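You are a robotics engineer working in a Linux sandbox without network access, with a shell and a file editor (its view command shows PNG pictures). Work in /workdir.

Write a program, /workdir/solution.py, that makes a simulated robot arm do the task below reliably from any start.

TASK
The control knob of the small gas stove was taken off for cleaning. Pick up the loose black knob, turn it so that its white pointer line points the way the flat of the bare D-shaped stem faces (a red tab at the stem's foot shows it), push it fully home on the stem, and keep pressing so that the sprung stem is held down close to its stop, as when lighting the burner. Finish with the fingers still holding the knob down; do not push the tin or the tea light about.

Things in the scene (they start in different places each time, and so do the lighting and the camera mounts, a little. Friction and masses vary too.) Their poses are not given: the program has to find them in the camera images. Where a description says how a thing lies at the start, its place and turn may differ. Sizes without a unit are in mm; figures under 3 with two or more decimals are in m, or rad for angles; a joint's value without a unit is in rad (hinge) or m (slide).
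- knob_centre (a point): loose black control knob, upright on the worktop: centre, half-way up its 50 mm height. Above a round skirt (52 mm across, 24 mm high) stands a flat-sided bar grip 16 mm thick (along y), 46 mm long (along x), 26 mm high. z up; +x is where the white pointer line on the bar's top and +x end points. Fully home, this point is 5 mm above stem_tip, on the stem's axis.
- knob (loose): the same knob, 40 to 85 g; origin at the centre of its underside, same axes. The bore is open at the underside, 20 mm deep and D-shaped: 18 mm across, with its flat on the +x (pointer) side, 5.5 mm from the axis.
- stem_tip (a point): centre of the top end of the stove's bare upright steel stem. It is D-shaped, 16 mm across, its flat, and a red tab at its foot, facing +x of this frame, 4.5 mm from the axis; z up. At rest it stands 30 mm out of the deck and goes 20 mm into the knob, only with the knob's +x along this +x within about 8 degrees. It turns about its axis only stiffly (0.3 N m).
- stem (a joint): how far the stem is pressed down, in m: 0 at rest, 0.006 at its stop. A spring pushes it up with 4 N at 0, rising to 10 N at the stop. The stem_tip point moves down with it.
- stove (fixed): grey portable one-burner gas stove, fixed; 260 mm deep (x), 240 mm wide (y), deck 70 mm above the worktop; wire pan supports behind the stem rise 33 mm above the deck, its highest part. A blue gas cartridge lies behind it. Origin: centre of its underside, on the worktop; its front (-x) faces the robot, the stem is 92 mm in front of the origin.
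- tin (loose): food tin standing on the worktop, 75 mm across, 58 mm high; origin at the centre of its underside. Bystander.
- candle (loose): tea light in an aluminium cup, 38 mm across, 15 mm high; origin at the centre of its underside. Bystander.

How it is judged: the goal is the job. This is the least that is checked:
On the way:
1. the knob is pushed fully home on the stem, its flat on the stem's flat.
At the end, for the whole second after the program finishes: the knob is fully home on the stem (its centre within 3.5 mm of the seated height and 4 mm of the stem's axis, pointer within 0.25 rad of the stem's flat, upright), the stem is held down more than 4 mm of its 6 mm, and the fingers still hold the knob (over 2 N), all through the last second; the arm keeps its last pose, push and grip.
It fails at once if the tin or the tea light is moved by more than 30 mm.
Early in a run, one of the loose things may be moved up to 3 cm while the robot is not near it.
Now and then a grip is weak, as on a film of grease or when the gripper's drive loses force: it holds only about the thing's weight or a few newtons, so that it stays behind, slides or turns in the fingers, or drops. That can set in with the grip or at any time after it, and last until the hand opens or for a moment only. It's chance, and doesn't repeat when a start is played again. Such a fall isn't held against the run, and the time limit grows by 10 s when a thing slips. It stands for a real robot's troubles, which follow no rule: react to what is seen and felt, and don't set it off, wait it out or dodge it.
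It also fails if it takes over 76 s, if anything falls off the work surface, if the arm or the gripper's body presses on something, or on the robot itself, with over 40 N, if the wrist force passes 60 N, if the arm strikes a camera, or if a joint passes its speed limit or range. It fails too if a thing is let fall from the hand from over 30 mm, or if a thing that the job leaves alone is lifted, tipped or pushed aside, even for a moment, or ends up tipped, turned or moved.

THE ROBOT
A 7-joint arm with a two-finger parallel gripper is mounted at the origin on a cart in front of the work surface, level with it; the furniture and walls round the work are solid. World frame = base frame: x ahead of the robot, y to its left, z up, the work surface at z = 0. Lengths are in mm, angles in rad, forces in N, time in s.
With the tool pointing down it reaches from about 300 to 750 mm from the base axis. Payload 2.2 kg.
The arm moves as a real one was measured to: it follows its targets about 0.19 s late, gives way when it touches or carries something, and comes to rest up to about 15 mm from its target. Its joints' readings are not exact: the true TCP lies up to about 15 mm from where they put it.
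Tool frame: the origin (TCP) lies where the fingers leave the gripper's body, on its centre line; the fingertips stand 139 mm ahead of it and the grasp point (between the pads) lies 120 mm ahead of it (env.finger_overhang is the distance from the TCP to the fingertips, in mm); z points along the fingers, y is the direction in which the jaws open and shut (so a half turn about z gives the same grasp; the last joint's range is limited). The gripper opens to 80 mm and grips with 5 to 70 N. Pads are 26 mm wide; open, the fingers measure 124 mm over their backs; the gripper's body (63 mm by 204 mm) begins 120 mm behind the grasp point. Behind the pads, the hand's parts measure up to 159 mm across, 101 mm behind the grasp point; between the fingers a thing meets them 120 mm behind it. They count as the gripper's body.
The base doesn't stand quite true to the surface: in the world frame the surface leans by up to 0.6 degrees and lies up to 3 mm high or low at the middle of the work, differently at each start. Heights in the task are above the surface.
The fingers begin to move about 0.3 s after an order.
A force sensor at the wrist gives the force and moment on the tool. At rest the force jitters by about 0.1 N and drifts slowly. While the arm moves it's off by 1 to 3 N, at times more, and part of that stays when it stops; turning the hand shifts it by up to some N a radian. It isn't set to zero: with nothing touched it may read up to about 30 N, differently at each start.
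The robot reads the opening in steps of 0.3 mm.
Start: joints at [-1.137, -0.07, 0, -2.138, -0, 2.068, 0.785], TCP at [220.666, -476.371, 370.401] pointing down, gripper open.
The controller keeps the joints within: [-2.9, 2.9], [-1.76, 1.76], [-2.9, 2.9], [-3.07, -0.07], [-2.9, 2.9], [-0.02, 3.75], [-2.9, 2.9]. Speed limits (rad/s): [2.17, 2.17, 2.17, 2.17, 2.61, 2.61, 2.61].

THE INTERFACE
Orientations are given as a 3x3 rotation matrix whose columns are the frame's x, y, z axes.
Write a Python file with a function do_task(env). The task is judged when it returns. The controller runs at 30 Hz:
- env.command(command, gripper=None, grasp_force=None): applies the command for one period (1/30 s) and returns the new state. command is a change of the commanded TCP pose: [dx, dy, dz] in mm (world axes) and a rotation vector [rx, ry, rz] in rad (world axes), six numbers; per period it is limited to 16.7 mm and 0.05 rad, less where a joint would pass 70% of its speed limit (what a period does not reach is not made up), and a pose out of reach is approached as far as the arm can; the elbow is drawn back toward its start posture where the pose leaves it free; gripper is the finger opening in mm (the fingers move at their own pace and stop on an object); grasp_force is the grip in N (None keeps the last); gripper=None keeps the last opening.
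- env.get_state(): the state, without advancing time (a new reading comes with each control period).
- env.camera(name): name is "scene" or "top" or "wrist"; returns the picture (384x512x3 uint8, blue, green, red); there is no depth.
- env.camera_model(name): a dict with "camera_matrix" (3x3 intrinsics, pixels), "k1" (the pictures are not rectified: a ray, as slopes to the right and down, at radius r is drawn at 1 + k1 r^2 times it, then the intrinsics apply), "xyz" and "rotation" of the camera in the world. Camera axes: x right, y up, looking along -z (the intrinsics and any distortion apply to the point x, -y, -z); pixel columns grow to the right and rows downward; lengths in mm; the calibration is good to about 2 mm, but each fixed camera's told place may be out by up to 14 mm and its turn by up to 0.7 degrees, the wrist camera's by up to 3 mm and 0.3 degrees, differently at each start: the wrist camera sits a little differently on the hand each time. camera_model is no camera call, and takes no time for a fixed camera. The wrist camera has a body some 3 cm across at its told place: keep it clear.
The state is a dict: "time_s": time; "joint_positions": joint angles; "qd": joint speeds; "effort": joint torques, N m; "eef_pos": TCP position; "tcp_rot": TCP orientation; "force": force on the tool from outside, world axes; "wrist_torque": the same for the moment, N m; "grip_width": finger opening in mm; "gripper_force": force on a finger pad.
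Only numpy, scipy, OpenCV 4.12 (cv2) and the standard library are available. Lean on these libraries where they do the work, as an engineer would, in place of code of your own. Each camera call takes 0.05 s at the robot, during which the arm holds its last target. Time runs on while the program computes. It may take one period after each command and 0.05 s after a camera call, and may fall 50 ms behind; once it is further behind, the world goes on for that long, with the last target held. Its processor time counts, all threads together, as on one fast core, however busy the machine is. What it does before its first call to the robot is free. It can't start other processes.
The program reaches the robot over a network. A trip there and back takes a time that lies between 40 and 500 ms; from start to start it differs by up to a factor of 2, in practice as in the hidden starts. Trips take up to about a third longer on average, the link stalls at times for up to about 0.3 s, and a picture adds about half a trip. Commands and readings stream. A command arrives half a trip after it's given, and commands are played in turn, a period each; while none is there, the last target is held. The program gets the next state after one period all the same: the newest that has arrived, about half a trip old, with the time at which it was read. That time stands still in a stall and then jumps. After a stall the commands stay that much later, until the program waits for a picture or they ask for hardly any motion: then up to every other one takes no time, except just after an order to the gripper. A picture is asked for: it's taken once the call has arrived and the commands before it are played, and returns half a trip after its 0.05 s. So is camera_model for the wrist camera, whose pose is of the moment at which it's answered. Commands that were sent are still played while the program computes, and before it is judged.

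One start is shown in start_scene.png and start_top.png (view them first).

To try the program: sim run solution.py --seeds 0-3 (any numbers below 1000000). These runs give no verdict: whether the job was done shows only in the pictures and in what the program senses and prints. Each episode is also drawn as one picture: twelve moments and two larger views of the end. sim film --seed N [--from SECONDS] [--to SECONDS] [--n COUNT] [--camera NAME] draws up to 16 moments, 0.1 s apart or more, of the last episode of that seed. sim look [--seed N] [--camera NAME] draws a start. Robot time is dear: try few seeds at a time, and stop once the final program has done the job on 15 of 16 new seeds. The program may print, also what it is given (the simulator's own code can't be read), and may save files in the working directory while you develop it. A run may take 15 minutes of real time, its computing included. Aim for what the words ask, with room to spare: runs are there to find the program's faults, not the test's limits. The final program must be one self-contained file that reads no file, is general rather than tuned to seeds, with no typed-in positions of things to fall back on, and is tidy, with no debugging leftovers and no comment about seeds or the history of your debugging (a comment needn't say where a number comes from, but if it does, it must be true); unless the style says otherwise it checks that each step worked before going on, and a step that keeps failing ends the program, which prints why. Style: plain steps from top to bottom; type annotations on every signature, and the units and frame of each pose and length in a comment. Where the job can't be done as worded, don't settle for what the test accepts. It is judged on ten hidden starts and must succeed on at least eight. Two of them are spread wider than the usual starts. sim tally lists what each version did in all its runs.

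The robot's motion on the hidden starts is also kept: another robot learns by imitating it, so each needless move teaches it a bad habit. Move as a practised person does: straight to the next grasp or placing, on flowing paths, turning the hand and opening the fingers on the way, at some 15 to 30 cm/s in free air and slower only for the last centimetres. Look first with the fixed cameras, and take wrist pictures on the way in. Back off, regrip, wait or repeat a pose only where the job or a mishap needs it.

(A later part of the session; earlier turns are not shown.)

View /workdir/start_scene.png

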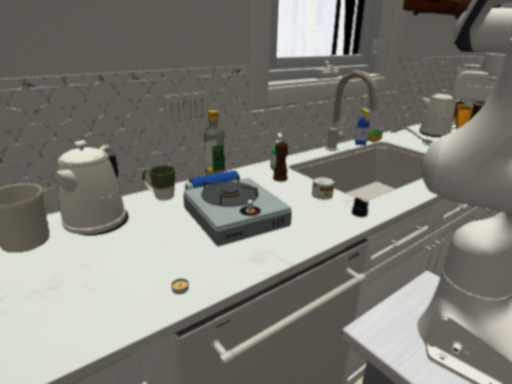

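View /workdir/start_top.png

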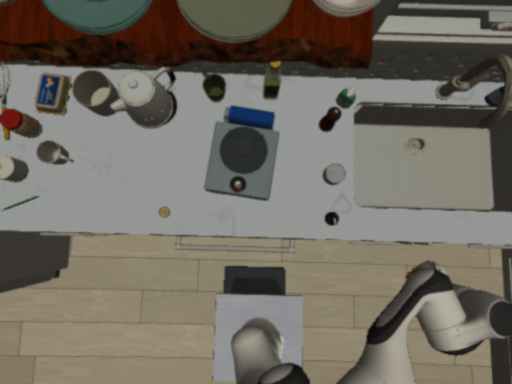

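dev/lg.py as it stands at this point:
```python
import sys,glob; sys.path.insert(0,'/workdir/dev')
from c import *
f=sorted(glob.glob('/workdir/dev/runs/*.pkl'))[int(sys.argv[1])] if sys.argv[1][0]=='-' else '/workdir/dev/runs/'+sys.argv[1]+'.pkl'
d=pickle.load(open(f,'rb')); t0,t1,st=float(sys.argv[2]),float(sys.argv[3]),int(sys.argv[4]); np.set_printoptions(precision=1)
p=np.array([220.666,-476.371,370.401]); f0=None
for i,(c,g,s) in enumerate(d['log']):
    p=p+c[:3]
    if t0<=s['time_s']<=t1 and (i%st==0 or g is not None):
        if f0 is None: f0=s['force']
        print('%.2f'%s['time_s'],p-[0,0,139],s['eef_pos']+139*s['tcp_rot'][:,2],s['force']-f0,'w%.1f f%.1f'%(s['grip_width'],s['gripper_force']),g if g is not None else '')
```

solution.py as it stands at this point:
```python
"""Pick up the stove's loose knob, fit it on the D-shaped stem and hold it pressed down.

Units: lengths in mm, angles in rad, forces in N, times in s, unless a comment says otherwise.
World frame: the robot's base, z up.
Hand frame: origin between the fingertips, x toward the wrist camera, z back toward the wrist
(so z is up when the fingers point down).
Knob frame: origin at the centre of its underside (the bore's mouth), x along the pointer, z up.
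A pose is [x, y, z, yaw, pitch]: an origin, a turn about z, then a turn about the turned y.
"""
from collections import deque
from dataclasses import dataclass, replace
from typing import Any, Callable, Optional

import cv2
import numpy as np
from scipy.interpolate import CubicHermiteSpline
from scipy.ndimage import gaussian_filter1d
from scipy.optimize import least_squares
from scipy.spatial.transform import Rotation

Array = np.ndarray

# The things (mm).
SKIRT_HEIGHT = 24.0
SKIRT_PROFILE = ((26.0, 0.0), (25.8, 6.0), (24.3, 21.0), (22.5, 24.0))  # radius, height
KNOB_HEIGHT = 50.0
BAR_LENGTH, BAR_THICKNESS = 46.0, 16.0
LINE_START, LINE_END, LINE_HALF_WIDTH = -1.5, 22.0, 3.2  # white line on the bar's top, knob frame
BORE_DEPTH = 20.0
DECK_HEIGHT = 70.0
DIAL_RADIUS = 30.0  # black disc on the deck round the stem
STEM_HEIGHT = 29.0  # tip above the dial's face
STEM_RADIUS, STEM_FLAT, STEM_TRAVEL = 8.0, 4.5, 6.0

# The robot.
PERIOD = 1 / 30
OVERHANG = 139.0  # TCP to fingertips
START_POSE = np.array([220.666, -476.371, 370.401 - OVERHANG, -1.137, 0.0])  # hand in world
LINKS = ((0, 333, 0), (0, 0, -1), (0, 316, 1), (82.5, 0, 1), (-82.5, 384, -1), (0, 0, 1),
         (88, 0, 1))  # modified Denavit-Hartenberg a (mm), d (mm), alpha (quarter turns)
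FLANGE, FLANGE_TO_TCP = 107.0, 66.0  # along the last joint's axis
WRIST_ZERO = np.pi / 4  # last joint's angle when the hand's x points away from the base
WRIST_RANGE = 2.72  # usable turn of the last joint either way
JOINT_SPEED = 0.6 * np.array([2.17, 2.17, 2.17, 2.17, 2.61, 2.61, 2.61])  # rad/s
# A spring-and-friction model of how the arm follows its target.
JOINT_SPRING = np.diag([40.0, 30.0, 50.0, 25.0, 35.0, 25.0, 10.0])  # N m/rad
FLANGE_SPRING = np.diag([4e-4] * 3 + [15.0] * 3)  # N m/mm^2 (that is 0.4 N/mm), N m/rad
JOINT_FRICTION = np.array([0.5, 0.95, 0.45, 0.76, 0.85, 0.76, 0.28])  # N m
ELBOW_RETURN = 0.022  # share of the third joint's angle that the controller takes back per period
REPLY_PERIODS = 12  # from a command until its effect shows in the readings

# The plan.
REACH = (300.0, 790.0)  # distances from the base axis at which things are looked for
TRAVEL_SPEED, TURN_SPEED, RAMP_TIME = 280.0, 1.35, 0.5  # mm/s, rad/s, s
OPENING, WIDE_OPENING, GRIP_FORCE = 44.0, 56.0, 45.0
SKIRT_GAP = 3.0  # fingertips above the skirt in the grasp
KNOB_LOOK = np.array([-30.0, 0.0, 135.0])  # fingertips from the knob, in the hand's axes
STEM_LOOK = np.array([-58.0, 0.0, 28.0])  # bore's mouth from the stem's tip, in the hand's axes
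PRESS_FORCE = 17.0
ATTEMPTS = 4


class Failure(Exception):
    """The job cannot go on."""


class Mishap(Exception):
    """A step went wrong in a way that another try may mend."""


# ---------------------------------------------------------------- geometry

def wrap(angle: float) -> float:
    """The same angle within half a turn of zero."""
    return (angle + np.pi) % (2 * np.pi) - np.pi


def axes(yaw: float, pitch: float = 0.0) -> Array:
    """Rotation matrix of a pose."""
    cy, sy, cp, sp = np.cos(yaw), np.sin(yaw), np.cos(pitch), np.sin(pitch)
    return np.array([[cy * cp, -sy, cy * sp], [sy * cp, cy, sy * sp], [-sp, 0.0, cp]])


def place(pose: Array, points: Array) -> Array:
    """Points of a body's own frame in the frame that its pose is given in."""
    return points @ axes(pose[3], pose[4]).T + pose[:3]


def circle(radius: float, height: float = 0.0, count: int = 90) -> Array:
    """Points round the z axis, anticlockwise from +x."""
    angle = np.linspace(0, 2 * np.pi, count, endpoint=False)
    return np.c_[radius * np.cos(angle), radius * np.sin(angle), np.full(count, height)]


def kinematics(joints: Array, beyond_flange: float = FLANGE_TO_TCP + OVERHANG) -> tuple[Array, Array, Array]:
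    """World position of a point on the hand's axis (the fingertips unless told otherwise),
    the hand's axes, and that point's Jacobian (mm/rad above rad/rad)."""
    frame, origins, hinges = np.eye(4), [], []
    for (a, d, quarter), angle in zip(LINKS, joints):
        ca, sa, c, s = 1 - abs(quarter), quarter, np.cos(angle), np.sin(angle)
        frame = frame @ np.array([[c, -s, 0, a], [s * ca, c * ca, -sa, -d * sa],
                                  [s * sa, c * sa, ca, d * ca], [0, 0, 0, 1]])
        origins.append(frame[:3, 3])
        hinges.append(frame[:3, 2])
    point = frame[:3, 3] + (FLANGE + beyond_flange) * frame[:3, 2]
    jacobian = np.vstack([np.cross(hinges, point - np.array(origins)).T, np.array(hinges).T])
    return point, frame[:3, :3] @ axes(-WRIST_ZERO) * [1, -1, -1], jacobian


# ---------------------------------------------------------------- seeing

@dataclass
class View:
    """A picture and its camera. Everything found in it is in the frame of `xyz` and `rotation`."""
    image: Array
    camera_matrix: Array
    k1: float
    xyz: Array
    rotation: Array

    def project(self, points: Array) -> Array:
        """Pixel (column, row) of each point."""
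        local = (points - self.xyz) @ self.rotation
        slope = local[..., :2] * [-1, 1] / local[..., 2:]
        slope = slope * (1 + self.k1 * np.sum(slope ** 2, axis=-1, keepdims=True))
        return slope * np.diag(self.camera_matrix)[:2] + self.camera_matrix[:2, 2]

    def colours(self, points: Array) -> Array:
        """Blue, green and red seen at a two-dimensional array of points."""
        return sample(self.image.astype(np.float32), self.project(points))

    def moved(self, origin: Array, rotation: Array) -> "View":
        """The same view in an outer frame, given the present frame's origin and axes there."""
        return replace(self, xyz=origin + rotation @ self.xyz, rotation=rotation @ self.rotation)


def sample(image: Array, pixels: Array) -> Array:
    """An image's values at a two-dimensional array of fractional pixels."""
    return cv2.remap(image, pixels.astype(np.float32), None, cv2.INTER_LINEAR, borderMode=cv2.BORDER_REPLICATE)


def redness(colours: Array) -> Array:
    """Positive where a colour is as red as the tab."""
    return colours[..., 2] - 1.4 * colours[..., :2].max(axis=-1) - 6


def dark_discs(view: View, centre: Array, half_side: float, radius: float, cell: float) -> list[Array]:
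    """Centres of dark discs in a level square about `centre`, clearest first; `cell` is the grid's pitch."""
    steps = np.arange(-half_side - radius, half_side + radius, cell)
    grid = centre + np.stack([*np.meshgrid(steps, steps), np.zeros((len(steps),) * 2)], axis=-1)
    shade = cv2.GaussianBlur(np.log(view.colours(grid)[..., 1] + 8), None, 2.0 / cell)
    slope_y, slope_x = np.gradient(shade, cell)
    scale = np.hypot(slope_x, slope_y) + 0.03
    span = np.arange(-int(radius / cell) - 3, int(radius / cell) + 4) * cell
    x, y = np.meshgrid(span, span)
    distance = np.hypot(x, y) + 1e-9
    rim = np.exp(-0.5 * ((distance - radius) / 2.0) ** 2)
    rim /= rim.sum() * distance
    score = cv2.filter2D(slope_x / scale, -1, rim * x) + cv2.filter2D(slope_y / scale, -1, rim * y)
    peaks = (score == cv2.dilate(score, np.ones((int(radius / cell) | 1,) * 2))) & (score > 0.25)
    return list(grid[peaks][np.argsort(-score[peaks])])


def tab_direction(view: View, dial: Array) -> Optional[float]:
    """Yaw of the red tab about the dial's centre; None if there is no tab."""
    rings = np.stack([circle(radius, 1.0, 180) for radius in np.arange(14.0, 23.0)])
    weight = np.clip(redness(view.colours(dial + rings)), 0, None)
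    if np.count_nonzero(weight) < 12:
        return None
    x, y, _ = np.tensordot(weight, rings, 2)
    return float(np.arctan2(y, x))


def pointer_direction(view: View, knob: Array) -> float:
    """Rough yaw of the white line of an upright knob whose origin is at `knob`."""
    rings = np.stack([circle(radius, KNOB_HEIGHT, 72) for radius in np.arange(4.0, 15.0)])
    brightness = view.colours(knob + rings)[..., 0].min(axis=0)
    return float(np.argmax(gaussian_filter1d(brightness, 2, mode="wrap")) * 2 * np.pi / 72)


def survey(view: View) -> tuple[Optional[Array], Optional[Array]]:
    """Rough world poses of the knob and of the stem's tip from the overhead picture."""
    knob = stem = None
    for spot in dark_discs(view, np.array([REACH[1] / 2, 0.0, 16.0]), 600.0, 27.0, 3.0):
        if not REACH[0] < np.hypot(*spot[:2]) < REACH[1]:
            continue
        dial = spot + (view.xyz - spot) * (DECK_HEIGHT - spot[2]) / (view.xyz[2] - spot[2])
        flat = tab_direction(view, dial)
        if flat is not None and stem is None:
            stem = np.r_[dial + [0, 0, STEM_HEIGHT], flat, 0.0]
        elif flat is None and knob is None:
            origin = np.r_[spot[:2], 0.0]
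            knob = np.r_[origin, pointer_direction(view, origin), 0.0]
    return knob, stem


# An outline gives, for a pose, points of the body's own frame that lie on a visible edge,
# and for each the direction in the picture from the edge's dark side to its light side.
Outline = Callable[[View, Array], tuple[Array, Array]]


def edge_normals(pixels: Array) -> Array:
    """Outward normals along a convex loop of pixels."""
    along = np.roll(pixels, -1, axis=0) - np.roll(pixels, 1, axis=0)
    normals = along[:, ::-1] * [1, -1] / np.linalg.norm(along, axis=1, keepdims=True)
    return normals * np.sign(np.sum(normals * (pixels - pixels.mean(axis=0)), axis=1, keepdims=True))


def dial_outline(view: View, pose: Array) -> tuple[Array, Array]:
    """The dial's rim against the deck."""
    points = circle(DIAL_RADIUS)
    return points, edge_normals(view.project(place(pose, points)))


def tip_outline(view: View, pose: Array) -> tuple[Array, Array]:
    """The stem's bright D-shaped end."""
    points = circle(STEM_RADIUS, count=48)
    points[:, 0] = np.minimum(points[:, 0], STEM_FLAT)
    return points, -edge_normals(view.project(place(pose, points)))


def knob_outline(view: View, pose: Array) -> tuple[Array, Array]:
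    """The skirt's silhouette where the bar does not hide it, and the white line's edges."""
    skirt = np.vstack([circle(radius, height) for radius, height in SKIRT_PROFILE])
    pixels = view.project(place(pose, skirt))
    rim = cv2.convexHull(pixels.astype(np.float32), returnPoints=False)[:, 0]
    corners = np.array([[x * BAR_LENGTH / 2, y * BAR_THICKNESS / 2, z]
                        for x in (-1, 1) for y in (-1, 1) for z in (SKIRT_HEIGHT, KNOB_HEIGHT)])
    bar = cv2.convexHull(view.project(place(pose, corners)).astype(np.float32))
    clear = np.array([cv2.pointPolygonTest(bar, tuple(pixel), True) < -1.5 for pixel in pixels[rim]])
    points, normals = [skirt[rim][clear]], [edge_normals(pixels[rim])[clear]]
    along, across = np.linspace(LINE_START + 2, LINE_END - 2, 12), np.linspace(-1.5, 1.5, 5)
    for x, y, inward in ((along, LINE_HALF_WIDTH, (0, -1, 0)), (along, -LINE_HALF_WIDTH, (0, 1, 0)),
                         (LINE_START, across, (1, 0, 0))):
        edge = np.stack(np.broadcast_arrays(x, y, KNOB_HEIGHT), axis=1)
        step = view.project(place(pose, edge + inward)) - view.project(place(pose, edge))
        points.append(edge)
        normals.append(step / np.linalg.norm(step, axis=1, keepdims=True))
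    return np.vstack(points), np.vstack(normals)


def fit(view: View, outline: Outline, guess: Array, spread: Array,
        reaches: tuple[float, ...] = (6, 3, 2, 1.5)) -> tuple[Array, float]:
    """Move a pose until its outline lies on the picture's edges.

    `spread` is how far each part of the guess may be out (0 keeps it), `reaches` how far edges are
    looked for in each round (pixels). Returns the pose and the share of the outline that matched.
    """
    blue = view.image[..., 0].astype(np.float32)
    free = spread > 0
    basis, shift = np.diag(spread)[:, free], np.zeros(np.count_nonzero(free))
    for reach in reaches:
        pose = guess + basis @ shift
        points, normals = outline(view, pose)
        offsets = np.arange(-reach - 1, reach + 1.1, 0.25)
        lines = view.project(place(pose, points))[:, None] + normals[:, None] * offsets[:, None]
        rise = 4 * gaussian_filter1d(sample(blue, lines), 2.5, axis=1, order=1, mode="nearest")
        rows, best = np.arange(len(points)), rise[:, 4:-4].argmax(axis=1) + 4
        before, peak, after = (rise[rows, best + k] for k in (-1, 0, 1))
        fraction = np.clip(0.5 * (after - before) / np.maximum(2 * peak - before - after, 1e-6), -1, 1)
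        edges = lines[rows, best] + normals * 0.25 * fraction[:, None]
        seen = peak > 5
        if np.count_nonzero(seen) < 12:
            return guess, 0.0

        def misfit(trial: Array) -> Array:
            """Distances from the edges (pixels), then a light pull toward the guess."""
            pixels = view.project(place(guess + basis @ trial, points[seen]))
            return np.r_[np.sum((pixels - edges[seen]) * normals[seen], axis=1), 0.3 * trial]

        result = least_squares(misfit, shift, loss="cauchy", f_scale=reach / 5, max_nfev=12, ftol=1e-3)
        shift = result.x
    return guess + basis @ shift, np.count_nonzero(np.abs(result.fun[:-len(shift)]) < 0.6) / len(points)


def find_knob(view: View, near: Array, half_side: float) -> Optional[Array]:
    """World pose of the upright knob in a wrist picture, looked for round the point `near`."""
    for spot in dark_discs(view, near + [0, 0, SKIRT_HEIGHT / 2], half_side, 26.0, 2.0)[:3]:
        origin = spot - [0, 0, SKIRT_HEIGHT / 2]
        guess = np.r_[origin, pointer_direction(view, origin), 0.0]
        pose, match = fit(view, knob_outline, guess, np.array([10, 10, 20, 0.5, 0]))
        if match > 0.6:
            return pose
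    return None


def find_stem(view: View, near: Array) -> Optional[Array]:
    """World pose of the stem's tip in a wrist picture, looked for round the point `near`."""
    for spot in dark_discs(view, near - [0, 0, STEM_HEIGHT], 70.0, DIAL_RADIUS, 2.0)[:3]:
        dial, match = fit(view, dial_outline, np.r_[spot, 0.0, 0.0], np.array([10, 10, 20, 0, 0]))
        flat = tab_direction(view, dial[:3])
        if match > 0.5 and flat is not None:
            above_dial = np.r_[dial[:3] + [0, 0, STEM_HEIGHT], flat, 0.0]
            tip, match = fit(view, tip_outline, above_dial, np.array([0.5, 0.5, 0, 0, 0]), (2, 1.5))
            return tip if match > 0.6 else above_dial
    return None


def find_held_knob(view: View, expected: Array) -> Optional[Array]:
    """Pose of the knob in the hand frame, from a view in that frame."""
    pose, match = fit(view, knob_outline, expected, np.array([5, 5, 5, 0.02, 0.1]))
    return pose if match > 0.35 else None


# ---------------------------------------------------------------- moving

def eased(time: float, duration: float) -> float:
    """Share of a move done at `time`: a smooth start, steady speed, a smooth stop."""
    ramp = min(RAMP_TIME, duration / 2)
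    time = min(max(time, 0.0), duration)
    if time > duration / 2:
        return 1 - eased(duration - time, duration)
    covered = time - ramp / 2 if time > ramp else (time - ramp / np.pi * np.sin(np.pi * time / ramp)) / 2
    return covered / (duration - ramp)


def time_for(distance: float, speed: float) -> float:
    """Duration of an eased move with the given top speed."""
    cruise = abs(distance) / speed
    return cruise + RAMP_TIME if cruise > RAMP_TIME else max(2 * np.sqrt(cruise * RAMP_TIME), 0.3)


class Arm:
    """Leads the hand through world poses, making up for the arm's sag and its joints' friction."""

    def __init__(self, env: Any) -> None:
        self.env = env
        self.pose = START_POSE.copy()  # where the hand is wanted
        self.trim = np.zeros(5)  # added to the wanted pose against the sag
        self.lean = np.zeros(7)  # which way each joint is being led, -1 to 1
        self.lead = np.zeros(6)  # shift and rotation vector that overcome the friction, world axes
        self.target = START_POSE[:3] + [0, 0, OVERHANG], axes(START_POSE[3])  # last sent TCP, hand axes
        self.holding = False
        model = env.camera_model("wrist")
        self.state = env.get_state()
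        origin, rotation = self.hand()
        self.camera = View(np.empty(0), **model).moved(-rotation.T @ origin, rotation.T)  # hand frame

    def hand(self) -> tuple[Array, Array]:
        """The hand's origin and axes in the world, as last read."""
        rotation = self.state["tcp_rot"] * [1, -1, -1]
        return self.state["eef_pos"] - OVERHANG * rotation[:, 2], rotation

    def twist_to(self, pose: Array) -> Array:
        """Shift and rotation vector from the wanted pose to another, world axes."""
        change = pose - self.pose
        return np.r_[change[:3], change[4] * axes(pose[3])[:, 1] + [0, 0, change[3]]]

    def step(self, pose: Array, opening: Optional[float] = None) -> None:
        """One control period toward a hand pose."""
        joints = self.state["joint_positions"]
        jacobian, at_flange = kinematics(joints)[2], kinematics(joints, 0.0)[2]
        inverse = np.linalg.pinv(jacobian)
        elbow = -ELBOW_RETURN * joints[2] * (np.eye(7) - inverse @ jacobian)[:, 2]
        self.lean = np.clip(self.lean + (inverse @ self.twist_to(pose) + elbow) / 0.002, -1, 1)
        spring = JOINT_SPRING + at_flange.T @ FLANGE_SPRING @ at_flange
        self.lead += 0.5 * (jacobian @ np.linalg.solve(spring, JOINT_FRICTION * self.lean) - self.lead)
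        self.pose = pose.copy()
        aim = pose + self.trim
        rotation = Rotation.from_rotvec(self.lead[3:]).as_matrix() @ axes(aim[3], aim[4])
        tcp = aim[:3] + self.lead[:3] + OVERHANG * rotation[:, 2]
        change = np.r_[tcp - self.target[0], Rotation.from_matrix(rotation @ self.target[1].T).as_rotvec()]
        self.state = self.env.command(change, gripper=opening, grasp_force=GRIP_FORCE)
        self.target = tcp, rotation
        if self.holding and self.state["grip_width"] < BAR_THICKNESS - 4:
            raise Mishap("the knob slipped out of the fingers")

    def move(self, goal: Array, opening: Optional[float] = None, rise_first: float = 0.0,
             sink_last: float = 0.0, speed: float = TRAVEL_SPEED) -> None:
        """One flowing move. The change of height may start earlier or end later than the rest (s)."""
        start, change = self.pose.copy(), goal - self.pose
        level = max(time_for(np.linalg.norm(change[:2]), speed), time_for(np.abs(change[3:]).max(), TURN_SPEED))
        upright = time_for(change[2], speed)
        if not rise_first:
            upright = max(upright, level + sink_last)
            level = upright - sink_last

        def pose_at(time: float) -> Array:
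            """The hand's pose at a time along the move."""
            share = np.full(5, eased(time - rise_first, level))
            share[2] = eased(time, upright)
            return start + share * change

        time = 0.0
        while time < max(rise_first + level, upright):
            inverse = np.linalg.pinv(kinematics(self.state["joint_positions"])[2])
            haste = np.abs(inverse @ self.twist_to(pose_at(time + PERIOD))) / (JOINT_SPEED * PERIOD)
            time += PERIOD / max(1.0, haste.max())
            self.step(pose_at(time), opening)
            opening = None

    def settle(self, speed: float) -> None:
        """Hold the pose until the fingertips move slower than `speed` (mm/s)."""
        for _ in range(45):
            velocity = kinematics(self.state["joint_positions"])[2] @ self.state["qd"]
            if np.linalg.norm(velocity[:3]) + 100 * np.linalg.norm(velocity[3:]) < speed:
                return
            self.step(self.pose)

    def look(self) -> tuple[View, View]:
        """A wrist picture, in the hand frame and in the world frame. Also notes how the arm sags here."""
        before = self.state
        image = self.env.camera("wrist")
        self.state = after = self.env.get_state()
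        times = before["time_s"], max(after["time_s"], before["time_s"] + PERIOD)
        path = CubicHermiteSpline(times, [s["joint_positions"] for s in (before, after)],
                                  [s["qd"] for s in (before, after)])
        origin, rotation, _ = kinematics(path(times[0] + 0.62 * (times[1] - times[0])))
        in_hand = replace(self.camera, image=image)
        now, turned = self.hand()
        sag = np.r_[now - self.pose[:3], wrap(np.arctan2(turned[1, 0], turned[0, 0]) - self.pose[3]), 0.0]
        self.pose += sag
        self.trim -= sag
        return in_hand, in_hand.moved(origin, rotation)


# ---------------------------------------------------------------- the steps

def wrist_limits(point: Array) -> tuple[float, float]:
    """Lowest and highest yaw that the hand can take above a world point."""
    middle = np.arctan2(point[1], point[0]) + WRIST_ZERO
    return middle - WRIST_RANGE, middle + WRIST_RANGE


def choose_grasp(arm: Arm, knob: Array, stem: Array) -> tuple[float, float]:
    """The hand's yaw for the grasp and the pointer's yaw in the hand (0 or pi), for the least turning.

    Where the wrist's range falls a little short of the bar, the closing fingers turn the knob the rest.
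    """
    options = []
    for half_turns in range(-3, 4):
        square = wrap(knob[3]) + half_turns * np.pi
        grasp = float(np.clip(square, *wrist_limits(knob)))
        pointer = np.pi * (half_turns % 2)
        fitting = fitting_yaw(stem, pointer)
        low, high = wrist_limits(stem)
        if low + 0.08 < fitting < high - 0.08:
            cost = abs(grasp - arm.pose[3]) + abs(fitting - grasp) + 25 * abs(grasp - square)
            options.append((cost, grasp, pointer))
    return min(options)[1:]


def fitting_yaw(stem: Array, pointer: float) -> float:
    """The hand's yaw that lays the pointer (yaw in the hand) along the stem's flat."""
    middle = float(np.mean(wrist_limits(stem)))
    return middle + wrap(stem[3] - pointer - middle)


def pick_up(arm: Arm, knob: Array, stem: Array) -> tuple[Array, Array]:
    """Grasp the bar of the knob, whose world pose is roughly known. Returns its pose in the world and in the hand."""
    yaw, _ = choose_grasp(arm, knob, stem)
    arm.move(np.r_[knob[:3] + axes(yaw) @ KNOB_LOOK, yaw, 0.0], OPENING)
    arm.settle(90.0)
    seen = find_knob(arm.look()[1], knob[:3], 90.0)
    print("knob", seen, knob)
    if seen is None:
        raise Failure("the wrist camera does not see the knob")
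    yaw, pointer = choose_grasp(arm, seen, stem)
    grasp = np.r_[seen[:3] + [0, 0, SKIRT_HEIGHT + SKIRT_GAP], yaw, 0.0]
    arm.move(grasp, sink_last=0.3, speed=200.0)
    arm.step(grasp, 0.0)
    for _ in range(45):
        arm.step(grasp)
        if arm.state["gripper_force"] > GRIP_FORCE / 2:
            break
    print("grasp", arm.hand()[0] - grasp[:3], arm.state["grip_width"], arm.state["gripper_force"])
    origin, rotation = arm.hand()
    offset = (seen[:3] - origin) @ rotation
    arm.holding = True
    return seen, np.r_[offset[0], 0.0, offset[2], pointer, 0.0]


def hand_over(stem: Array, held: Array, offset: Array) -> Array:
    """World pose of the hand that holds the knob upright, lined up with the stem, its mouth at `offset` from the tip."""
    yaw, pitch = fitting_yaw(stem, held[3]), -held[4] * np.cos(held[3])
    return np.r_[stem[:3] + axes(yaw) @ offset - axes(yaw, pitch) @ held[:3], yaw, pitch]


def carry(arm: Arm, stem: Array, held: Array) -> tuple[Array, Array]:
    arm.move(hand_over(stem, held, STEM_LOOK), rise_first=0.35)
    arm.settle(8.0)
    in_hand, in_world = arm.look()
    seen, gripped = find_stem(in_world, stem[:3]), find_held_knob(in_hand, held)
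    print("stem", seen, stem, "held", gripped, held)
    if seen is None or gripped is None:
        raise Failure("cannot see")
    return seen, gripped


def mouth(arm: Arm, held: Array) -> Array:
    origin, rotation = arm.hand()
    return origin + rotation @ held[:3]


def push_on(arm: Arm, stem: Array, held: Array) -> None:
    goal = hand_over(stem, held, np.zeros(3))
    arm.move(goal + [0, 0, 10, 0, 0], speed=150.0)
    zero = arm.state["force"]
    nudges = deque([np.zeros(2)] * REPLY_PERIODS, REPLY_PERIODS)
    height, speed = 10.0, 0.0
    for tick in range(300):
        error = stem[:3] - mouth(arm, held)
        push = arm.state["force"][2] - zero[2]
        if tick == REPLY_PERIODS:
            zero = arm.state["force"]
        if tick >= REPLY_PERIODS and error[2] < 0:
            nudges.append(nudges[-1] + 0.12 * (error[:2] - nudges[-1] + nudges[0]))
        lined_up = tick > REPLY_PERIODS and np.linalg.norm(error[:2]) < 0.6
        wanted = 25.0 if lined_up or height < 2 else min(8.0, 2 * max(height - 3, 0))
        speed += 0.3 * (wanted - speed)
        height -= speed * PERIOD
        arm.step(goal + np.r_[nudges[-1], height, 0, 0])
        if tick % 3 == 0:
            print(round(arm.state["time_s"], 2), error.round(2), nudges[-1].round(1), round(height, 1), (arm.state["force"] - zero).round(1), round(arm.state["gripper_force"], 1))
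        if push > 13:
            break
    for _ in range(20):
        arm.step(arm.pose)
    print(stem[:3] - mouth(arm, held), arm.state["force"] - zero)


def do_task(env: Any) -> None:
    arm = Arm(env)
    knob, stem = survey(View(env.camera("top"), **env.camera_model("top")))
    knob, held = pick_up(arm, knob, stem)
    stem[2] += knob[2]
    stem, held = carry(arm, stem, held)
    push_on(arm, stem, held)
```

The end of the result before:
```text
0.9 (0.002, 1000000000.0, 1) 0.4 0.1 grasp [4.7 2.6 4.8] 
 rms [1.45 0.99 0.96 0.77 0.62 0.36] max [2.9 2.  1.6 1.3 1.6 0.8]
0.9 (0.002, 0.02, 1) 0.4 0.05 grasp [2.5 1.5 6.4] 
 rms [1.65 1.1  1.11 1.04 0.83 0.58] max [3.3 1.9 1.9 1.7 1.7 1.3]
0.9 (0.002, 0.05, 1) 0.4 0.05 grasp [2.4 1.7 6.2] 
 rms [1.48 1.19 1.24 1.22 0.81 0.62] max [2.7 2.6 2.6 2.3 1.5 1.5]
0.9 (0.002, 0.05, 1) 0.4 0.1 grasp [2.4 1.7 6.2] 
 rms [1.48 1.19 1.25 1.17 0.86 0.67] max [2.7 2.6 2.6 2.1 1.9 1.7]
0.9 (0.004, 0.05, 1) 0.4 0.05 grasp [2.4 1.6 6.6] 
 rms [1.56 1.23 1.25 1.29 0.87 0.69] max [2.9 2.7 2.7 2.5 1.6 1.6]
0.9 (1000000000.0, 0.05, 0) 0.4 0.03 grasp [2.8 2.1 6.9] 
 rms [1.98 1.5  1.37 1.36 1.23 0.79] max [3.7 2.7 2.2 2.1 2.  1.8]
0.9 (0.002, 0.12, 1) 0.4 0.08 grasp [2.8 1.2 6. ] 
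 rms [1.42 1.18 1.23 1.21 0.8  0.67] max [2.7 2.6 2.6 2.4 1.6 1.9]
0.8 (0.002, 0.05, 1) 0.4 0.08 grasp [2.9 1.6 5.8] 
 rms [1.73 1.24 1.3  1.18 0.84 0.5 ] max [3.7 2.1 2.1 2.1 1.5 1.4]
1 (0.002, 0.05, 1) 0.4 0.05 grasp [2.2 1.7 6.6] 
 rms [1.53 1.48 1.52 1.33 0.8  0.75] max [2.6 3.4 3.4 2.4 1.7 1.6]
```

```bash
cd /workdir; python3 - <<'E'
s=open('solution.py').read()
s=s.replace('''JOINT_FRICTION = np.array([0.5, 0.95, 0.45, 0.76, 0.85, 0.76, 0.28])  # N m
''','''JOINT_FRICTION = np.array([0.5, 0.9, 0.4, 0.72, 0.85, 0.72, 0.27])  # N m
JOINT_LOAD = np.array([0.0, 0.0, 0.0, -0.6, 0.0, -0.12, 0.0])  # N m that the spring has to carry
''')
s=s.replace('''        jacobian, at_flange = kinematics(joints)[2], kinematics(joints, 0.0)[2]
''','''        origin, turned, jacobian = kinematics(joints)
        at_flange = kinematics(joints, 0.0)[2]
''')
s=s.replace('''        self.lean = np.clip(self.lean + (inverse @ self.twist_to(pose) + elbow) / 0.002, -1, 1)
''','''        behind = np.r_[pose[:3] - origin, Rotation.from_matrix(axes(pose[3], pose[4]) @ turned.T).as_rotvec()]
        self.lean = np.clip(self.lean + (inverse @ (self.twist_to(pose) + 0.02 * behind) + elbow) / 0.002, -1, 1)
''')
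s=s.replace("self.lead += 0.5 * (jacobian @ np.linalg.solve(spring, JOINT_FRICTION * self.lean) - self.lead)","self.lead += 0.4 * (jacobian @ np.linalg.solve(spring, JOINT_FRICTION * self.lean + JOINT_LOAD) - self.lead)")
s=s.replace('''        now, turned = self.hand()
        sag = np.r_[now - self.pose[:3], wrap(np.arctan2(turned[1, 0], turned[0, 0]) - self.pose[3]), 0.0]
        self.pose += sag
        self.trim -= sag
''','''        now, turned = self.hand()
        print("sag", now - self.pose[:3], Rotation.from_matrix(turned @ axes(*self.pose[3:]).T).as_rotvec() * 57.3)
''')
s=s.replace("edges = lines[rows, best] + normals * 0.25 * fraction[:, None]","edges = lines[rows, best] + normals * (0.25 * fraction[:, None] + EDGE_BIAS)")
s=s.replace("# The robot.\n","EDGE_BIAS = 0.2  # pixels by which light spreads into dark in the wrist pictures\n\n# The robot.\n")
s=s.replace("((26.0, 0.0), (25.8, 6.0), (24.3, 21.0), (22.5, 24.0))","((25.9, 0.0), (25.7, 6.0), (24.2, 21.0), (22.5, 24.0))")
s=s.replace("LINE_HALF_WIDTH = -1.5, 22.0, 3.2","LINE_HALF_WIDTH = -1.3, 22.0, 3.0")
s=s.replace('''        arm.step(goal + np.r_[nudges[-1], height, 0, 0])''','''        arm.step(goal + np.r_[nudges[-1], height, 0, 0])''')
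s=s.replace("SKIRT_GAP = 3.0","SKIRT_GAP = 3.5").replace("BAR_THICKNESS - 4","BAR_THICKNESS - 6")
open('solution.py','w').write(s)
E
cat solution.py dev/rec.py > dbg.py; sim run dbg.py --seeds 0-1
```

```text
seed 0: ran (14.57 s, 0.05 s of it while the program computed)
  peaks (forces smoothed over 0.04 s; joint_speed as a share of its limit): {'wrist_N': 19.14, 'joint_speed': 0.29}
  printed:
    sag [ 2.7 -1.9 -1.2] [-0.42 -0.62 -0.04]
    knob [ 618.61 -192.53    9.71    3.2     0.  ] [ 617.   -183.      0.      3.49    0.  ]
    grasp [ 1.43 -0.3   1.05] 13.899 44.76455748081207
    sag [ 0.1  -1.84 -1.36] [-0.28  0.14 -0.15]
    stem [569.54 123.54 112.05  -3.     0.  ] [570.95 128.63 108.71  -2.98   0.  ] held [ -1.24  -0.14 -27.55   3.15   0.02] [ -1.68   0.   -28.54   3.14   0.  ]
    9.09 [ 28.2    4.76 -20.21] [0. 0.] 9.9 [ 0.3 -0.3  0.4] 45.0
    9.19 [ 18.8    4.2  -17.15] [0. 0.] 9.4 [ 2.  -0.3 -0.6] 45.0
    9.29 [  9.43   3.47 -13.  ] [0. 0.] 8.7 [ 2.2  0.6 -1.1] 45.0
    9.38 [ 2.79  2.63 -8.9 ] [0. 0.] 7.9 [ 1.7  0.6 -0.5] 45.0
    9.45 [ 0.75  2.2  -7.36] [0.1 0.3] 7.1 [-0.1 -0.2 -0.1] 45.0
    9.59 [-0.47  1.66 -6.51] [0.  0.8] 6.4 [ 0.  -0.4 -0.1] 45.0
    9.68 [-0.59  1.44 -6.5 ] [-0.2  1. ] 5.7 [-0.2 -0.4 -0. ] 45.0
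    9.78 [-0.59  1.43 -6.5 ] [-0.3  1.1] 5.1 [-0.4 -0.5 -0.2] 45.0
    9.88 [-0.56  1.47 -6.4 ] [-0.4  1.3] 4.6 [-0.4 -0.6 -0.1] 45.0
    9.98 [-0.38  1.33 -6.05] [-0.4  1.5] 4.2 [-0.7 -0.3 -0.1] 45.0
    10.09 [-0.17  1.08 -5.5 ] [-0.4  1.7] 4.0 [-0.3 -0.3  0.1] 45.0
    10.19 [-0.14  0.85 -4.9 ] [-0.4  1.8] 3.7 [-0.2  0.1  0.2] 45.0
    10.29 [-0.08  0.62 -4.34] [-0.4  1.8] 3.6 [-0.2 -0.6  0. ] 45.0
    10.36 [ 0.11  0.42 -3.77] [-0.4  1.9] 2.3 [-0.2 -0.6 -0.1] 45.0
    10.49 [ 0.49  0.18 -3.07] [-0.3  1.9] 0.2 [-0.2 -0.4 -0.1] 45.0
    10.57 [ 0.62  0.08 -2.84] [-0.1  1.9] -2.2 [-0.4 -0.3  0.1] 45.0
    10.69 [ 0.64 -0.02 -2.67] [-0.   1.9] -4.6 [-0.  -0.3  0.5] 45.0
    10.78 [ 0.6  -0.04 -2.15] [0.1 1.9] -7.1 [-0.7 -0.6  0.2] 45.0
    10.88 [ 0.47 -0.11 -0.71] [0.1 1.8] -9.6 [-0.4 -0.3  0.5] 45.0
    10.97 [ 0.44 -0.09  1.11] [0.1 1.8] -12.1 [-0.1 -0.5  0.1] 45.0
    11.08 [ 0.27 -0.1   3.73] [0.1 1.8] -14.6 [-0.8 -0.5  3.2] 45.0
    11.19 [-0.1  -0.24  4.02] [0.1 1.8] -17.1 [-1.5 -0.4  3.9] 45.0
    11.28 [-0.07 -0.28  4.18] [0.1 1.8] -19.6 [-1.6 -0.5  4.1] 45.0
    11.39 [-0.11 -0.25  4.78] [0.1 1.8] -22.1 [-1.6 -0.5  5.1] 45.0
    11.47 [-0.1  -0.28  5.72] [0.1 1.8] -24.6 [-1.5 -0.5  5.1] 45.0
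    11.57 [-0.12 -0.32  6.67] [0.1 1.8] -27.1 [-1.9 -0.3  6.7] 45.0
    11.68 [-0.15 -0.33  7.59] [0.1 1.8] -29.6 [-2.  -0.8  8.2] 45.0
    11.78 [-0.15 -0.35  8.63] [0.1 1.8] -32.1 [-2.1 -0.8  8.9] 45.0
    11.88 [-0.2  -0.39  9.52] [0.1 1.8] -34.6 [-2.7 -1.1 10.5] 45.0
    11.98 [-0.31 -0.33  9.96] [0.1 1.8] -37.1 [-2.7 -0.8 12.1] 45.0
    12.08 [-0.33 -0.3  10.05] [0.1 1.8] -39.6 [-2.9 -0.9 13.2] 45.0
    [-1.23 -0.58 10.74] [-4.56 -1.06 18.73]
    END 12.78 dev/runs/9213962505.pkl cpu [0.01 0.02 0.04] 0.0
seed 1: stopped at 9.57 s: the program stopped with an error, or used up its computing time (9.57 s, 0.05 s of it while the program computed)
  peaks (forces smoothed over 0.04 s; joint_speed as a share of its limit): {'wrist_N': 1.9, 'joint_speed': 0.46}
  printed:
    Traceback (most recent call last):
      File "/workdir/dbg.py", line 555, in do_task
        try: _task(r)
             ~~~~~^^^
      File "/workdir/dbg.py", line 530, in do_task
        stem, held = carry(arm, stem, held)
                     ~~~~~^^^^^^^^^^^^^^^^^
      File "/workdir/dbg.py", line 489, in carry
        raise Failure("cannot see")
    program.Failure: cannot see
    sag [-3.52 -0.77 -2.54] [-0.36  0.09 -0.5 ]
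    knob [ 436.47 -131.69   10.29   -0.01    0.  ] [ 419.   -108.      0.      6.11    0.  ]
    grasp [ 1.63 -1.61 -0.65] 13.559999999999999 43.703662203624845
    sag [-0.39 -0.55 -1.71] [ 0.04  0.11 -0.13]
    stem [522.55  22.02 108.65   3.08   0.  ] [504.65  45.07 109.29  -3.13   0.  ] held None [ -1.83   0.   -26.82   0.     0.  ]
    END 9.15 dev/runs/9213961071.pkl cpu [0.   0.02 0.04] 0.0
seed 0 drawn, picture: /workdir/pics/film_7_0.png
seed 1 drawn, picture: /workdir/pics/film_7_1.png
2 run
```

```bash
cd /workdir; cat > dev/ov.py <<'E'
import sys,glob; sys.path.insert(0,'/workdir')
from solution import *
import pickle
np.set_printoptions(precision=2,suppress=True,linewidth=200)
def load(k): return pickle.load(open(sorted(glob.glob('/workdir/dev/runs/*.pkl'))[int(k)] if k[0]=='-' else '/workdir/dev/runs/'+k+'.pkl','rb'))
def crop(v,c,pts=(),h=50,S=6,gain=2.2):
    c=np.round(c); b=cv2.resize(np.clip(cv2.getRectSubPix(v.image,(2*h+1,2*h+1),tuple(c))*gain,0,255).astype(np.uint8),None,fx=S,fy=S,interpolation=cv2.INTER_CUBIC)
    for a in pts: cv2.circle(b,tuple(np.round((a-c+h+.5)*S-.5).astype(int).tolist()),1,(255,0,255),-1)
    return b
if __name__=='__main__':
  rows=[]
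  for k in sys.argv[1:]:
    d=load(k); row=[]
    for n,a,r in d['calls']:
        v=View(**a[0])
        if n=='find_stem':
            p=r if r is not None else np.r_[a[1][:3],0,0]; dl,m=fit(v,dial_outline,p-[0,0,29,0,0],np.array([10,10,20,0,0])); print('dial',dl,m,'tip',fit(v,tip_outline,dl+[0,0,29,0,0],np.array([.5,.5,0,0,0]),(2,1.5)))
            row.append(crop(v,v.project(p[:3]),np.vstack([v.project(place(p,tip_outline(v,p)[0]))[::2],v.project(place(dl,circle(30)))]),gain=1.6))
        if n=='find_held_knob':
            p,m=fit(v,knob_outline,a[1],np.array([5,5,5,.02,.1])); print(p,m); row.append(crop(v,v.project(p[:3])+[0,10],v.project(place(p,knob_outline(v,p)[0]))))
            v.image=d['pics'][-1][1]; last=crop(v,v.project(p[:3])+[0,10])
    rows.append(np.hstack(row[-2:]+[last]))
  cv2.imwrite('/workdir/m.png',np.vstack(rows))
E
python3 dev/ov.py 9213962505 9213961071
```

View /workdir/m.png

```text
dial [569.54 123.54  83.06  -3.     0.  ] 1.0 tip (array([569.18, 124.89, 112.06,  -3.  ,   0.  ]), np.float64(0.4791666666666667))
[ -1.24  -0.14 -27.55   3.15   0.02] 0.7181818181818181
dial [522.53  22.03  79.7    3.08   0.  ] 0.6777777777777778 tip (array([522.72,  23.35, 108.7 ,   3.08,   0.  ]), np.float64(0.4583333333333333))
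[ -8.5    1.21 -30.56  -0.04   0.06] 0.2
```

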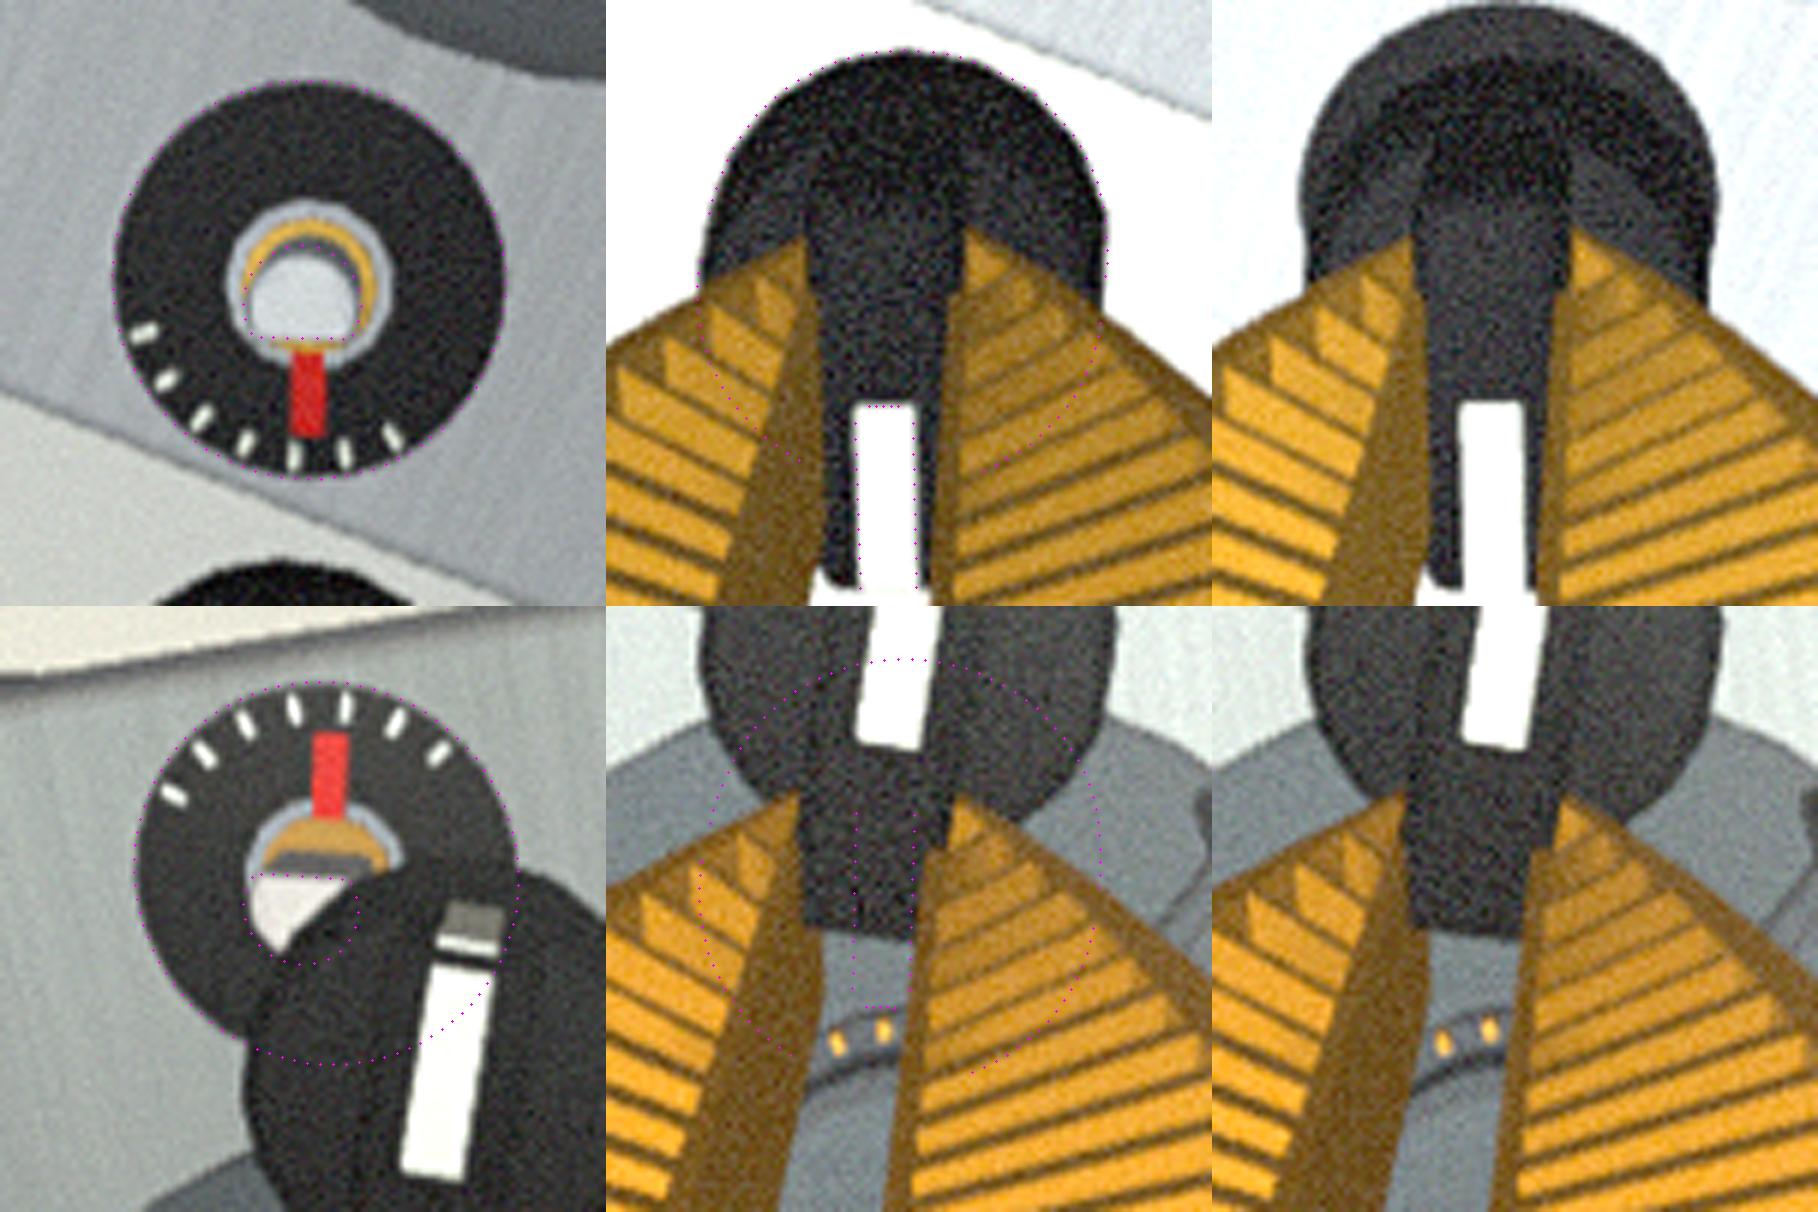

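```bash
cd /workdir; python3 dev/lg.py 9213961071 3 9.2 3; cat > dev/t_end.py <<'E'
from ov import *
for k in sys.argv[1:]:
    d=load(k); n,a,held=[c for c in d['calls'] if c[0]=='find_held_knob'][-1]; stem=[c for c in d['calls'] if c[0]=='find_stem'][-1][2]
    v=View(**a[0]); v.image=d['pics'][-1][1]; s=d['pics'][-1][2]; o,R,_=kinematics(s['joint_positions']); w=v.moved(o,R)
    dl,m=fit(w,dial_outline,stem-[0,0,29,0,0],np.array([5,5,5,0,0]),(3,2,1.5)); dz,_=fit(w,dial_outline,stem-[0,0,29,0,0],np.array([5,5,0,0,0]),(3,2,1.5))
    print('dial now',dl,m,dz,'stem',stem,'mouth',o+R@held[:3],'hand',Rotation.from_matrix(R).as_euler('ZYX'), 'held now',fit(v,knob_outline,held,np.array([1,1,1,.02,.02]),(2,1.5)))
E
cd dev; python3 t_end.py 9213962505; cd ..; sim film --seed 1 --from 4 --to 9 --n 12 --camera wrist
```

```text
3.18 [ 391.8 -104.1  130.3] [ 385.8 -104.   132.2] [0. 0. 0.] w44.1 f0.0 
3.27 [ 397.6 -107.8  127.4] [ 386.  -103.8  132.3] [ 0.2  0.  -0.1] w44.1 f0.0 
3.38 [ 407.4 -113.9  118.6] [ 386.2 -103.6  132.4] [-0.  -0.2 -0.1] w44.1 f0.0 
3.48 [ 419.7 -122.2  104.5] [ 386.8 -103.8  132.8] [-0.1  0.2 -0.1] w44.1 f0.0 
3.58 [ 430.7 -130.3   87.2] [ 389.2 -105.1  133.3] [-0.6  0.  -0.7] w44.1 f0.0 
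3.67 [ 437.3 -134.9   69.4] [ 394.  -107.9  132.3] [-1.1  0.5 -0.3] w44.1 f0.0 
3.77 [ 436.6 -134.8   52.1] [ 402.6 -113.6  127.5] [-0.1  1.3  0.7] w44.1 f0.0 
3.88 [ 435.5 -133.    40.2] [ 414.  -122.1  116.2] [-0.8  0.1  0.4] w44.1 f0.0 
3.99 [ 435.2 -132.    34.2] [ 424.5 -130.3   98.8] [-1.4  0.4  0.2] w44.1 f0.0 
4.08 [ 435.1 -131.5   32.8] [ 430.2 -134.7   81.4] [ 0.5 -0.3  0.3] w44.1 f0.0 
4.17 [ 435.5 -131.5   33. ] [ 432.3 -136.    63.6] [ 0.5 -0.1 -0.1] w44.1 f0.0 0.0
4.27 [ 436.3 -131.6   33.4] [ 432.  -134.7   48.5] [ 1.1 -0.1 -0.7] w44.1 f0.0 
4.39 [ 437.2 -131.7   33.6] [ 431.2 -132.5   36.3] [-0.4  0.5  0.1] w44.1 f0.0 
4.47 [ 438.2 -131.6   34.1] [ 431.1 -131.6   33.5] [-0.2  0.4 -0.5] w44.1 f0.0 
4.58 [ 438.7 -131.4   34.7] [ 432.5 -131.5   33.8] [0.2 0.2 0.3] w44.1 f0.0 
4.68 [ 438.5 -131.    35.4] [ 434.4 -131.9   34.9] [ 0.2  0.2 -0.2] w43.7 f0.0 
4.78 [ 438.  -130.7   36. ] [ 435.9 -132.3   35.8] [-0.   0.4  0.2] w38.0 f0.0 
4.87 [ 437.5 -130.6   36.6] [ 437.  -132.8   36.5] [0.1 0.6 0.1] w29.2 f0.0 
4.97 [ 437.  -130.6   37.1] [ 437.9 -133.2   37. ] [-0.2  0.1  0.2] w18.3 f0.0 
5.08 [ 436.6 -130.7   37.6] [ 438.1 -133.3   37.2] [-0.3  0.5 -0.3] w13.6 f43.7 
5.18 [ 435.  -130.5   42.7] [ 438.2 -133.    37.1] [-0.1  0.5  0.1] w13.6 f43.7 
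5.28 [ 434.4 -130.5   52.5] [ 437.8 -132.8   37.1] [-0.1  0.5 -0.2] w13.6 f43.7 
5.38 [ 434.3 -130.4   70. ] [ 437.6 -132.6   37.2] [-0.2  0.4 -0.2] w13.6 f43.7 
5.47 [ 434.4 -130.2   94. ] [ 437.3 -132.6   37.3] [-0.2  0.5 -0.1] w13.6 f43.7 
5.58 [ 435.5 -128.   120.4] [ 436.8 -132.5   38.5] [ 0.1  0.7 -1.3] w13.6 f43.7 
5.68 [ 438.  -124.2  143.6] [ 436.3 -132.6   44.2] [-0.1  0.9 -2.6] w13.6 f43.7 
5.78 [ 441.9 -118.4  159.4] [ 436.5 -133.2   57.7] [ 0.1  1.1 -2.9] w13.6 f43.7 
5.88 [ 446.8 -111.   166.8] [ 437.7 -133.9   77.4] [-0.2  0.2 -1.6] w13.6 f43.7 
5.98 [ 451.7 -103.8  168.2] [ 440.3 -133.2  106.7] [-2.5 -1.4 -1.3] w13.6 f43.7 
6.08 [457.6 -97.6 166.6] [ 443.5 -130.   133.8] [ 1.6 -0.7  1.1] w13.6 f43.7 
6.18 [465.  -91.2 163.7] [ 447.2 -123.9  154.9] [-0.2  1.3  1.5] w13.6 f43.7 
6.28 [470.7 -84.5 163.1] [ 451.2 -115.9  166.5] [-0.2  1.3  1. ] w13.6 f43.7 
6.38 [476.5 -77.6 162.7] [ 455.2 -107.2  169.7] [-1.4  2.4 -0.4] w13.6 f43.7 
6.48 [482.6 -70.3 162.2] [458.1 -98.6 168.8] [-1.5  2.  -1.4] w13.6 f43.7 
6.56 [488.6 -62.9 161.9] [460.9 -92.6 167.3] [-2.1  3.8 -0. ] w13.6 f43.7 
6.67 [494.2 -55.4 161.7] [466.5 -84.1 165.2] [-2.9  1.9 -0.4] w13.6 f43.7 
6.76 [499.4 -47.7 161.7] [471.1 -78.3 164.3] [-1.8  2.7  0.2] w13.6 f43.7 
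6.88 [504.1 -40.  162.1] [478.5 -69.4 163.9] [-2.1  3.2 -1. ] w13.6 f43.7 
6.98 [508.4 -32.3 162.7] [484.4 -61.8 163.9] [-3.8  3.  -0.6] w13.6 f43.7 
7.08 [513.3 -24.5 162.8] [489.6 -54.7 164. ] [-3.7  3.9  1.2] w13.6 f43.7 
7.18 [518.6 -16.7 162.9] [495.6 -46.5 164. ] [-5.6  4.2 -1.4] w13.6 f43.7 
7.28 [524.   -8.6 162.9] [500.8 -39.6 163.9] [-4.4  1.6 -1.2] w13.6 f43.7 
7.37 [529.3  -0.6 162.8] [505.2 -32.7 163.9] [-6.6  2.6  0.5] w13.6 f43.7 
7.47 [534.6   7.1 162.8] [509.9 -25.4 163.9] [-4.8  1.9  1.3] w13.6 f43.7 
7.59 [539.9  14.6 162.8] [516.1 -16.1 164. ] [-7.   2.3 -0.9] w13.6 f43.7 
7.68 [545.2  22.2 162.8] [520.9  -9.  164.2] [-6.7  0.   0.3] w13.6 f43.7 
7.78 [550.5  29.8 162.8] [526.   -1.  164.1] [-7.4  0.2  0.9] w13.6 f43.7 
7.88 [555.4  36.7 162.8] [531.2   6.8 164.1] [-7.   2.1 -1. ] w13.6 f43.7 
7.97 [559.   41.9 162.8] [535.4  13.2 164.1] [-6.5  2.   0.1] w13.6 f43.7 
8.07 [561.   44.8 162.8] [540.5  20.7 164. ] [-9.2  2.8 -0.6] w13.6 f43.7 
8.18 [561.7  45.5 162.8] [546.4  29.2 164. ] [-7.6  0.  -1. ] w13.6 f43.7 
8.28 [561.7  44.8 162.8] [551.2  36.  163.9] [-8.6  0.5  0.5] w13.6 f43.7 
8.38 [561.8  44.5 162.8] [555.1  41.4 163.6] [-7.8 -0.8  0.9] w13.6 f43.7 
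8.49 [561.8  44.5 162.8] [558.   44.7 163.1] [-6.9 -0.5 -1. ] w13.6 f43.7 
8.56 [561.8  44.7 162.8] [559.1  45.6 162.7] [-7.5 -0.6 -0.5] w13.6 f43.7 
8.68 [561.7  44.9 162.9] [560.   45.9 162.4] [-7.6 -1.2 -0.6] w13.6 f43.7 
8.78 [561.5  45.2 163.1] [560.2  45.6 162.3] [-7.4 -1.2 -0.5] w13.6 f43.7 
dial now [568.77 125.63  83.2   -3.     0.  ] 0.6333333333333333 [568.75 125.63  83.05  -3.     0.  ] stem [569.54 123.54 112.05  -3.     0.  ] mouth [570.77 124.12 101.31] hand [ 0.13  0.01 -0.  ] held now (array([ -1.44,  -0.36, -24.34,   3.15,  -0.02]), np.float64(0.5363636363636364))
picture: /workdir/pics/part_0_1.png
```

View /workdir/pics/part_0_1.png

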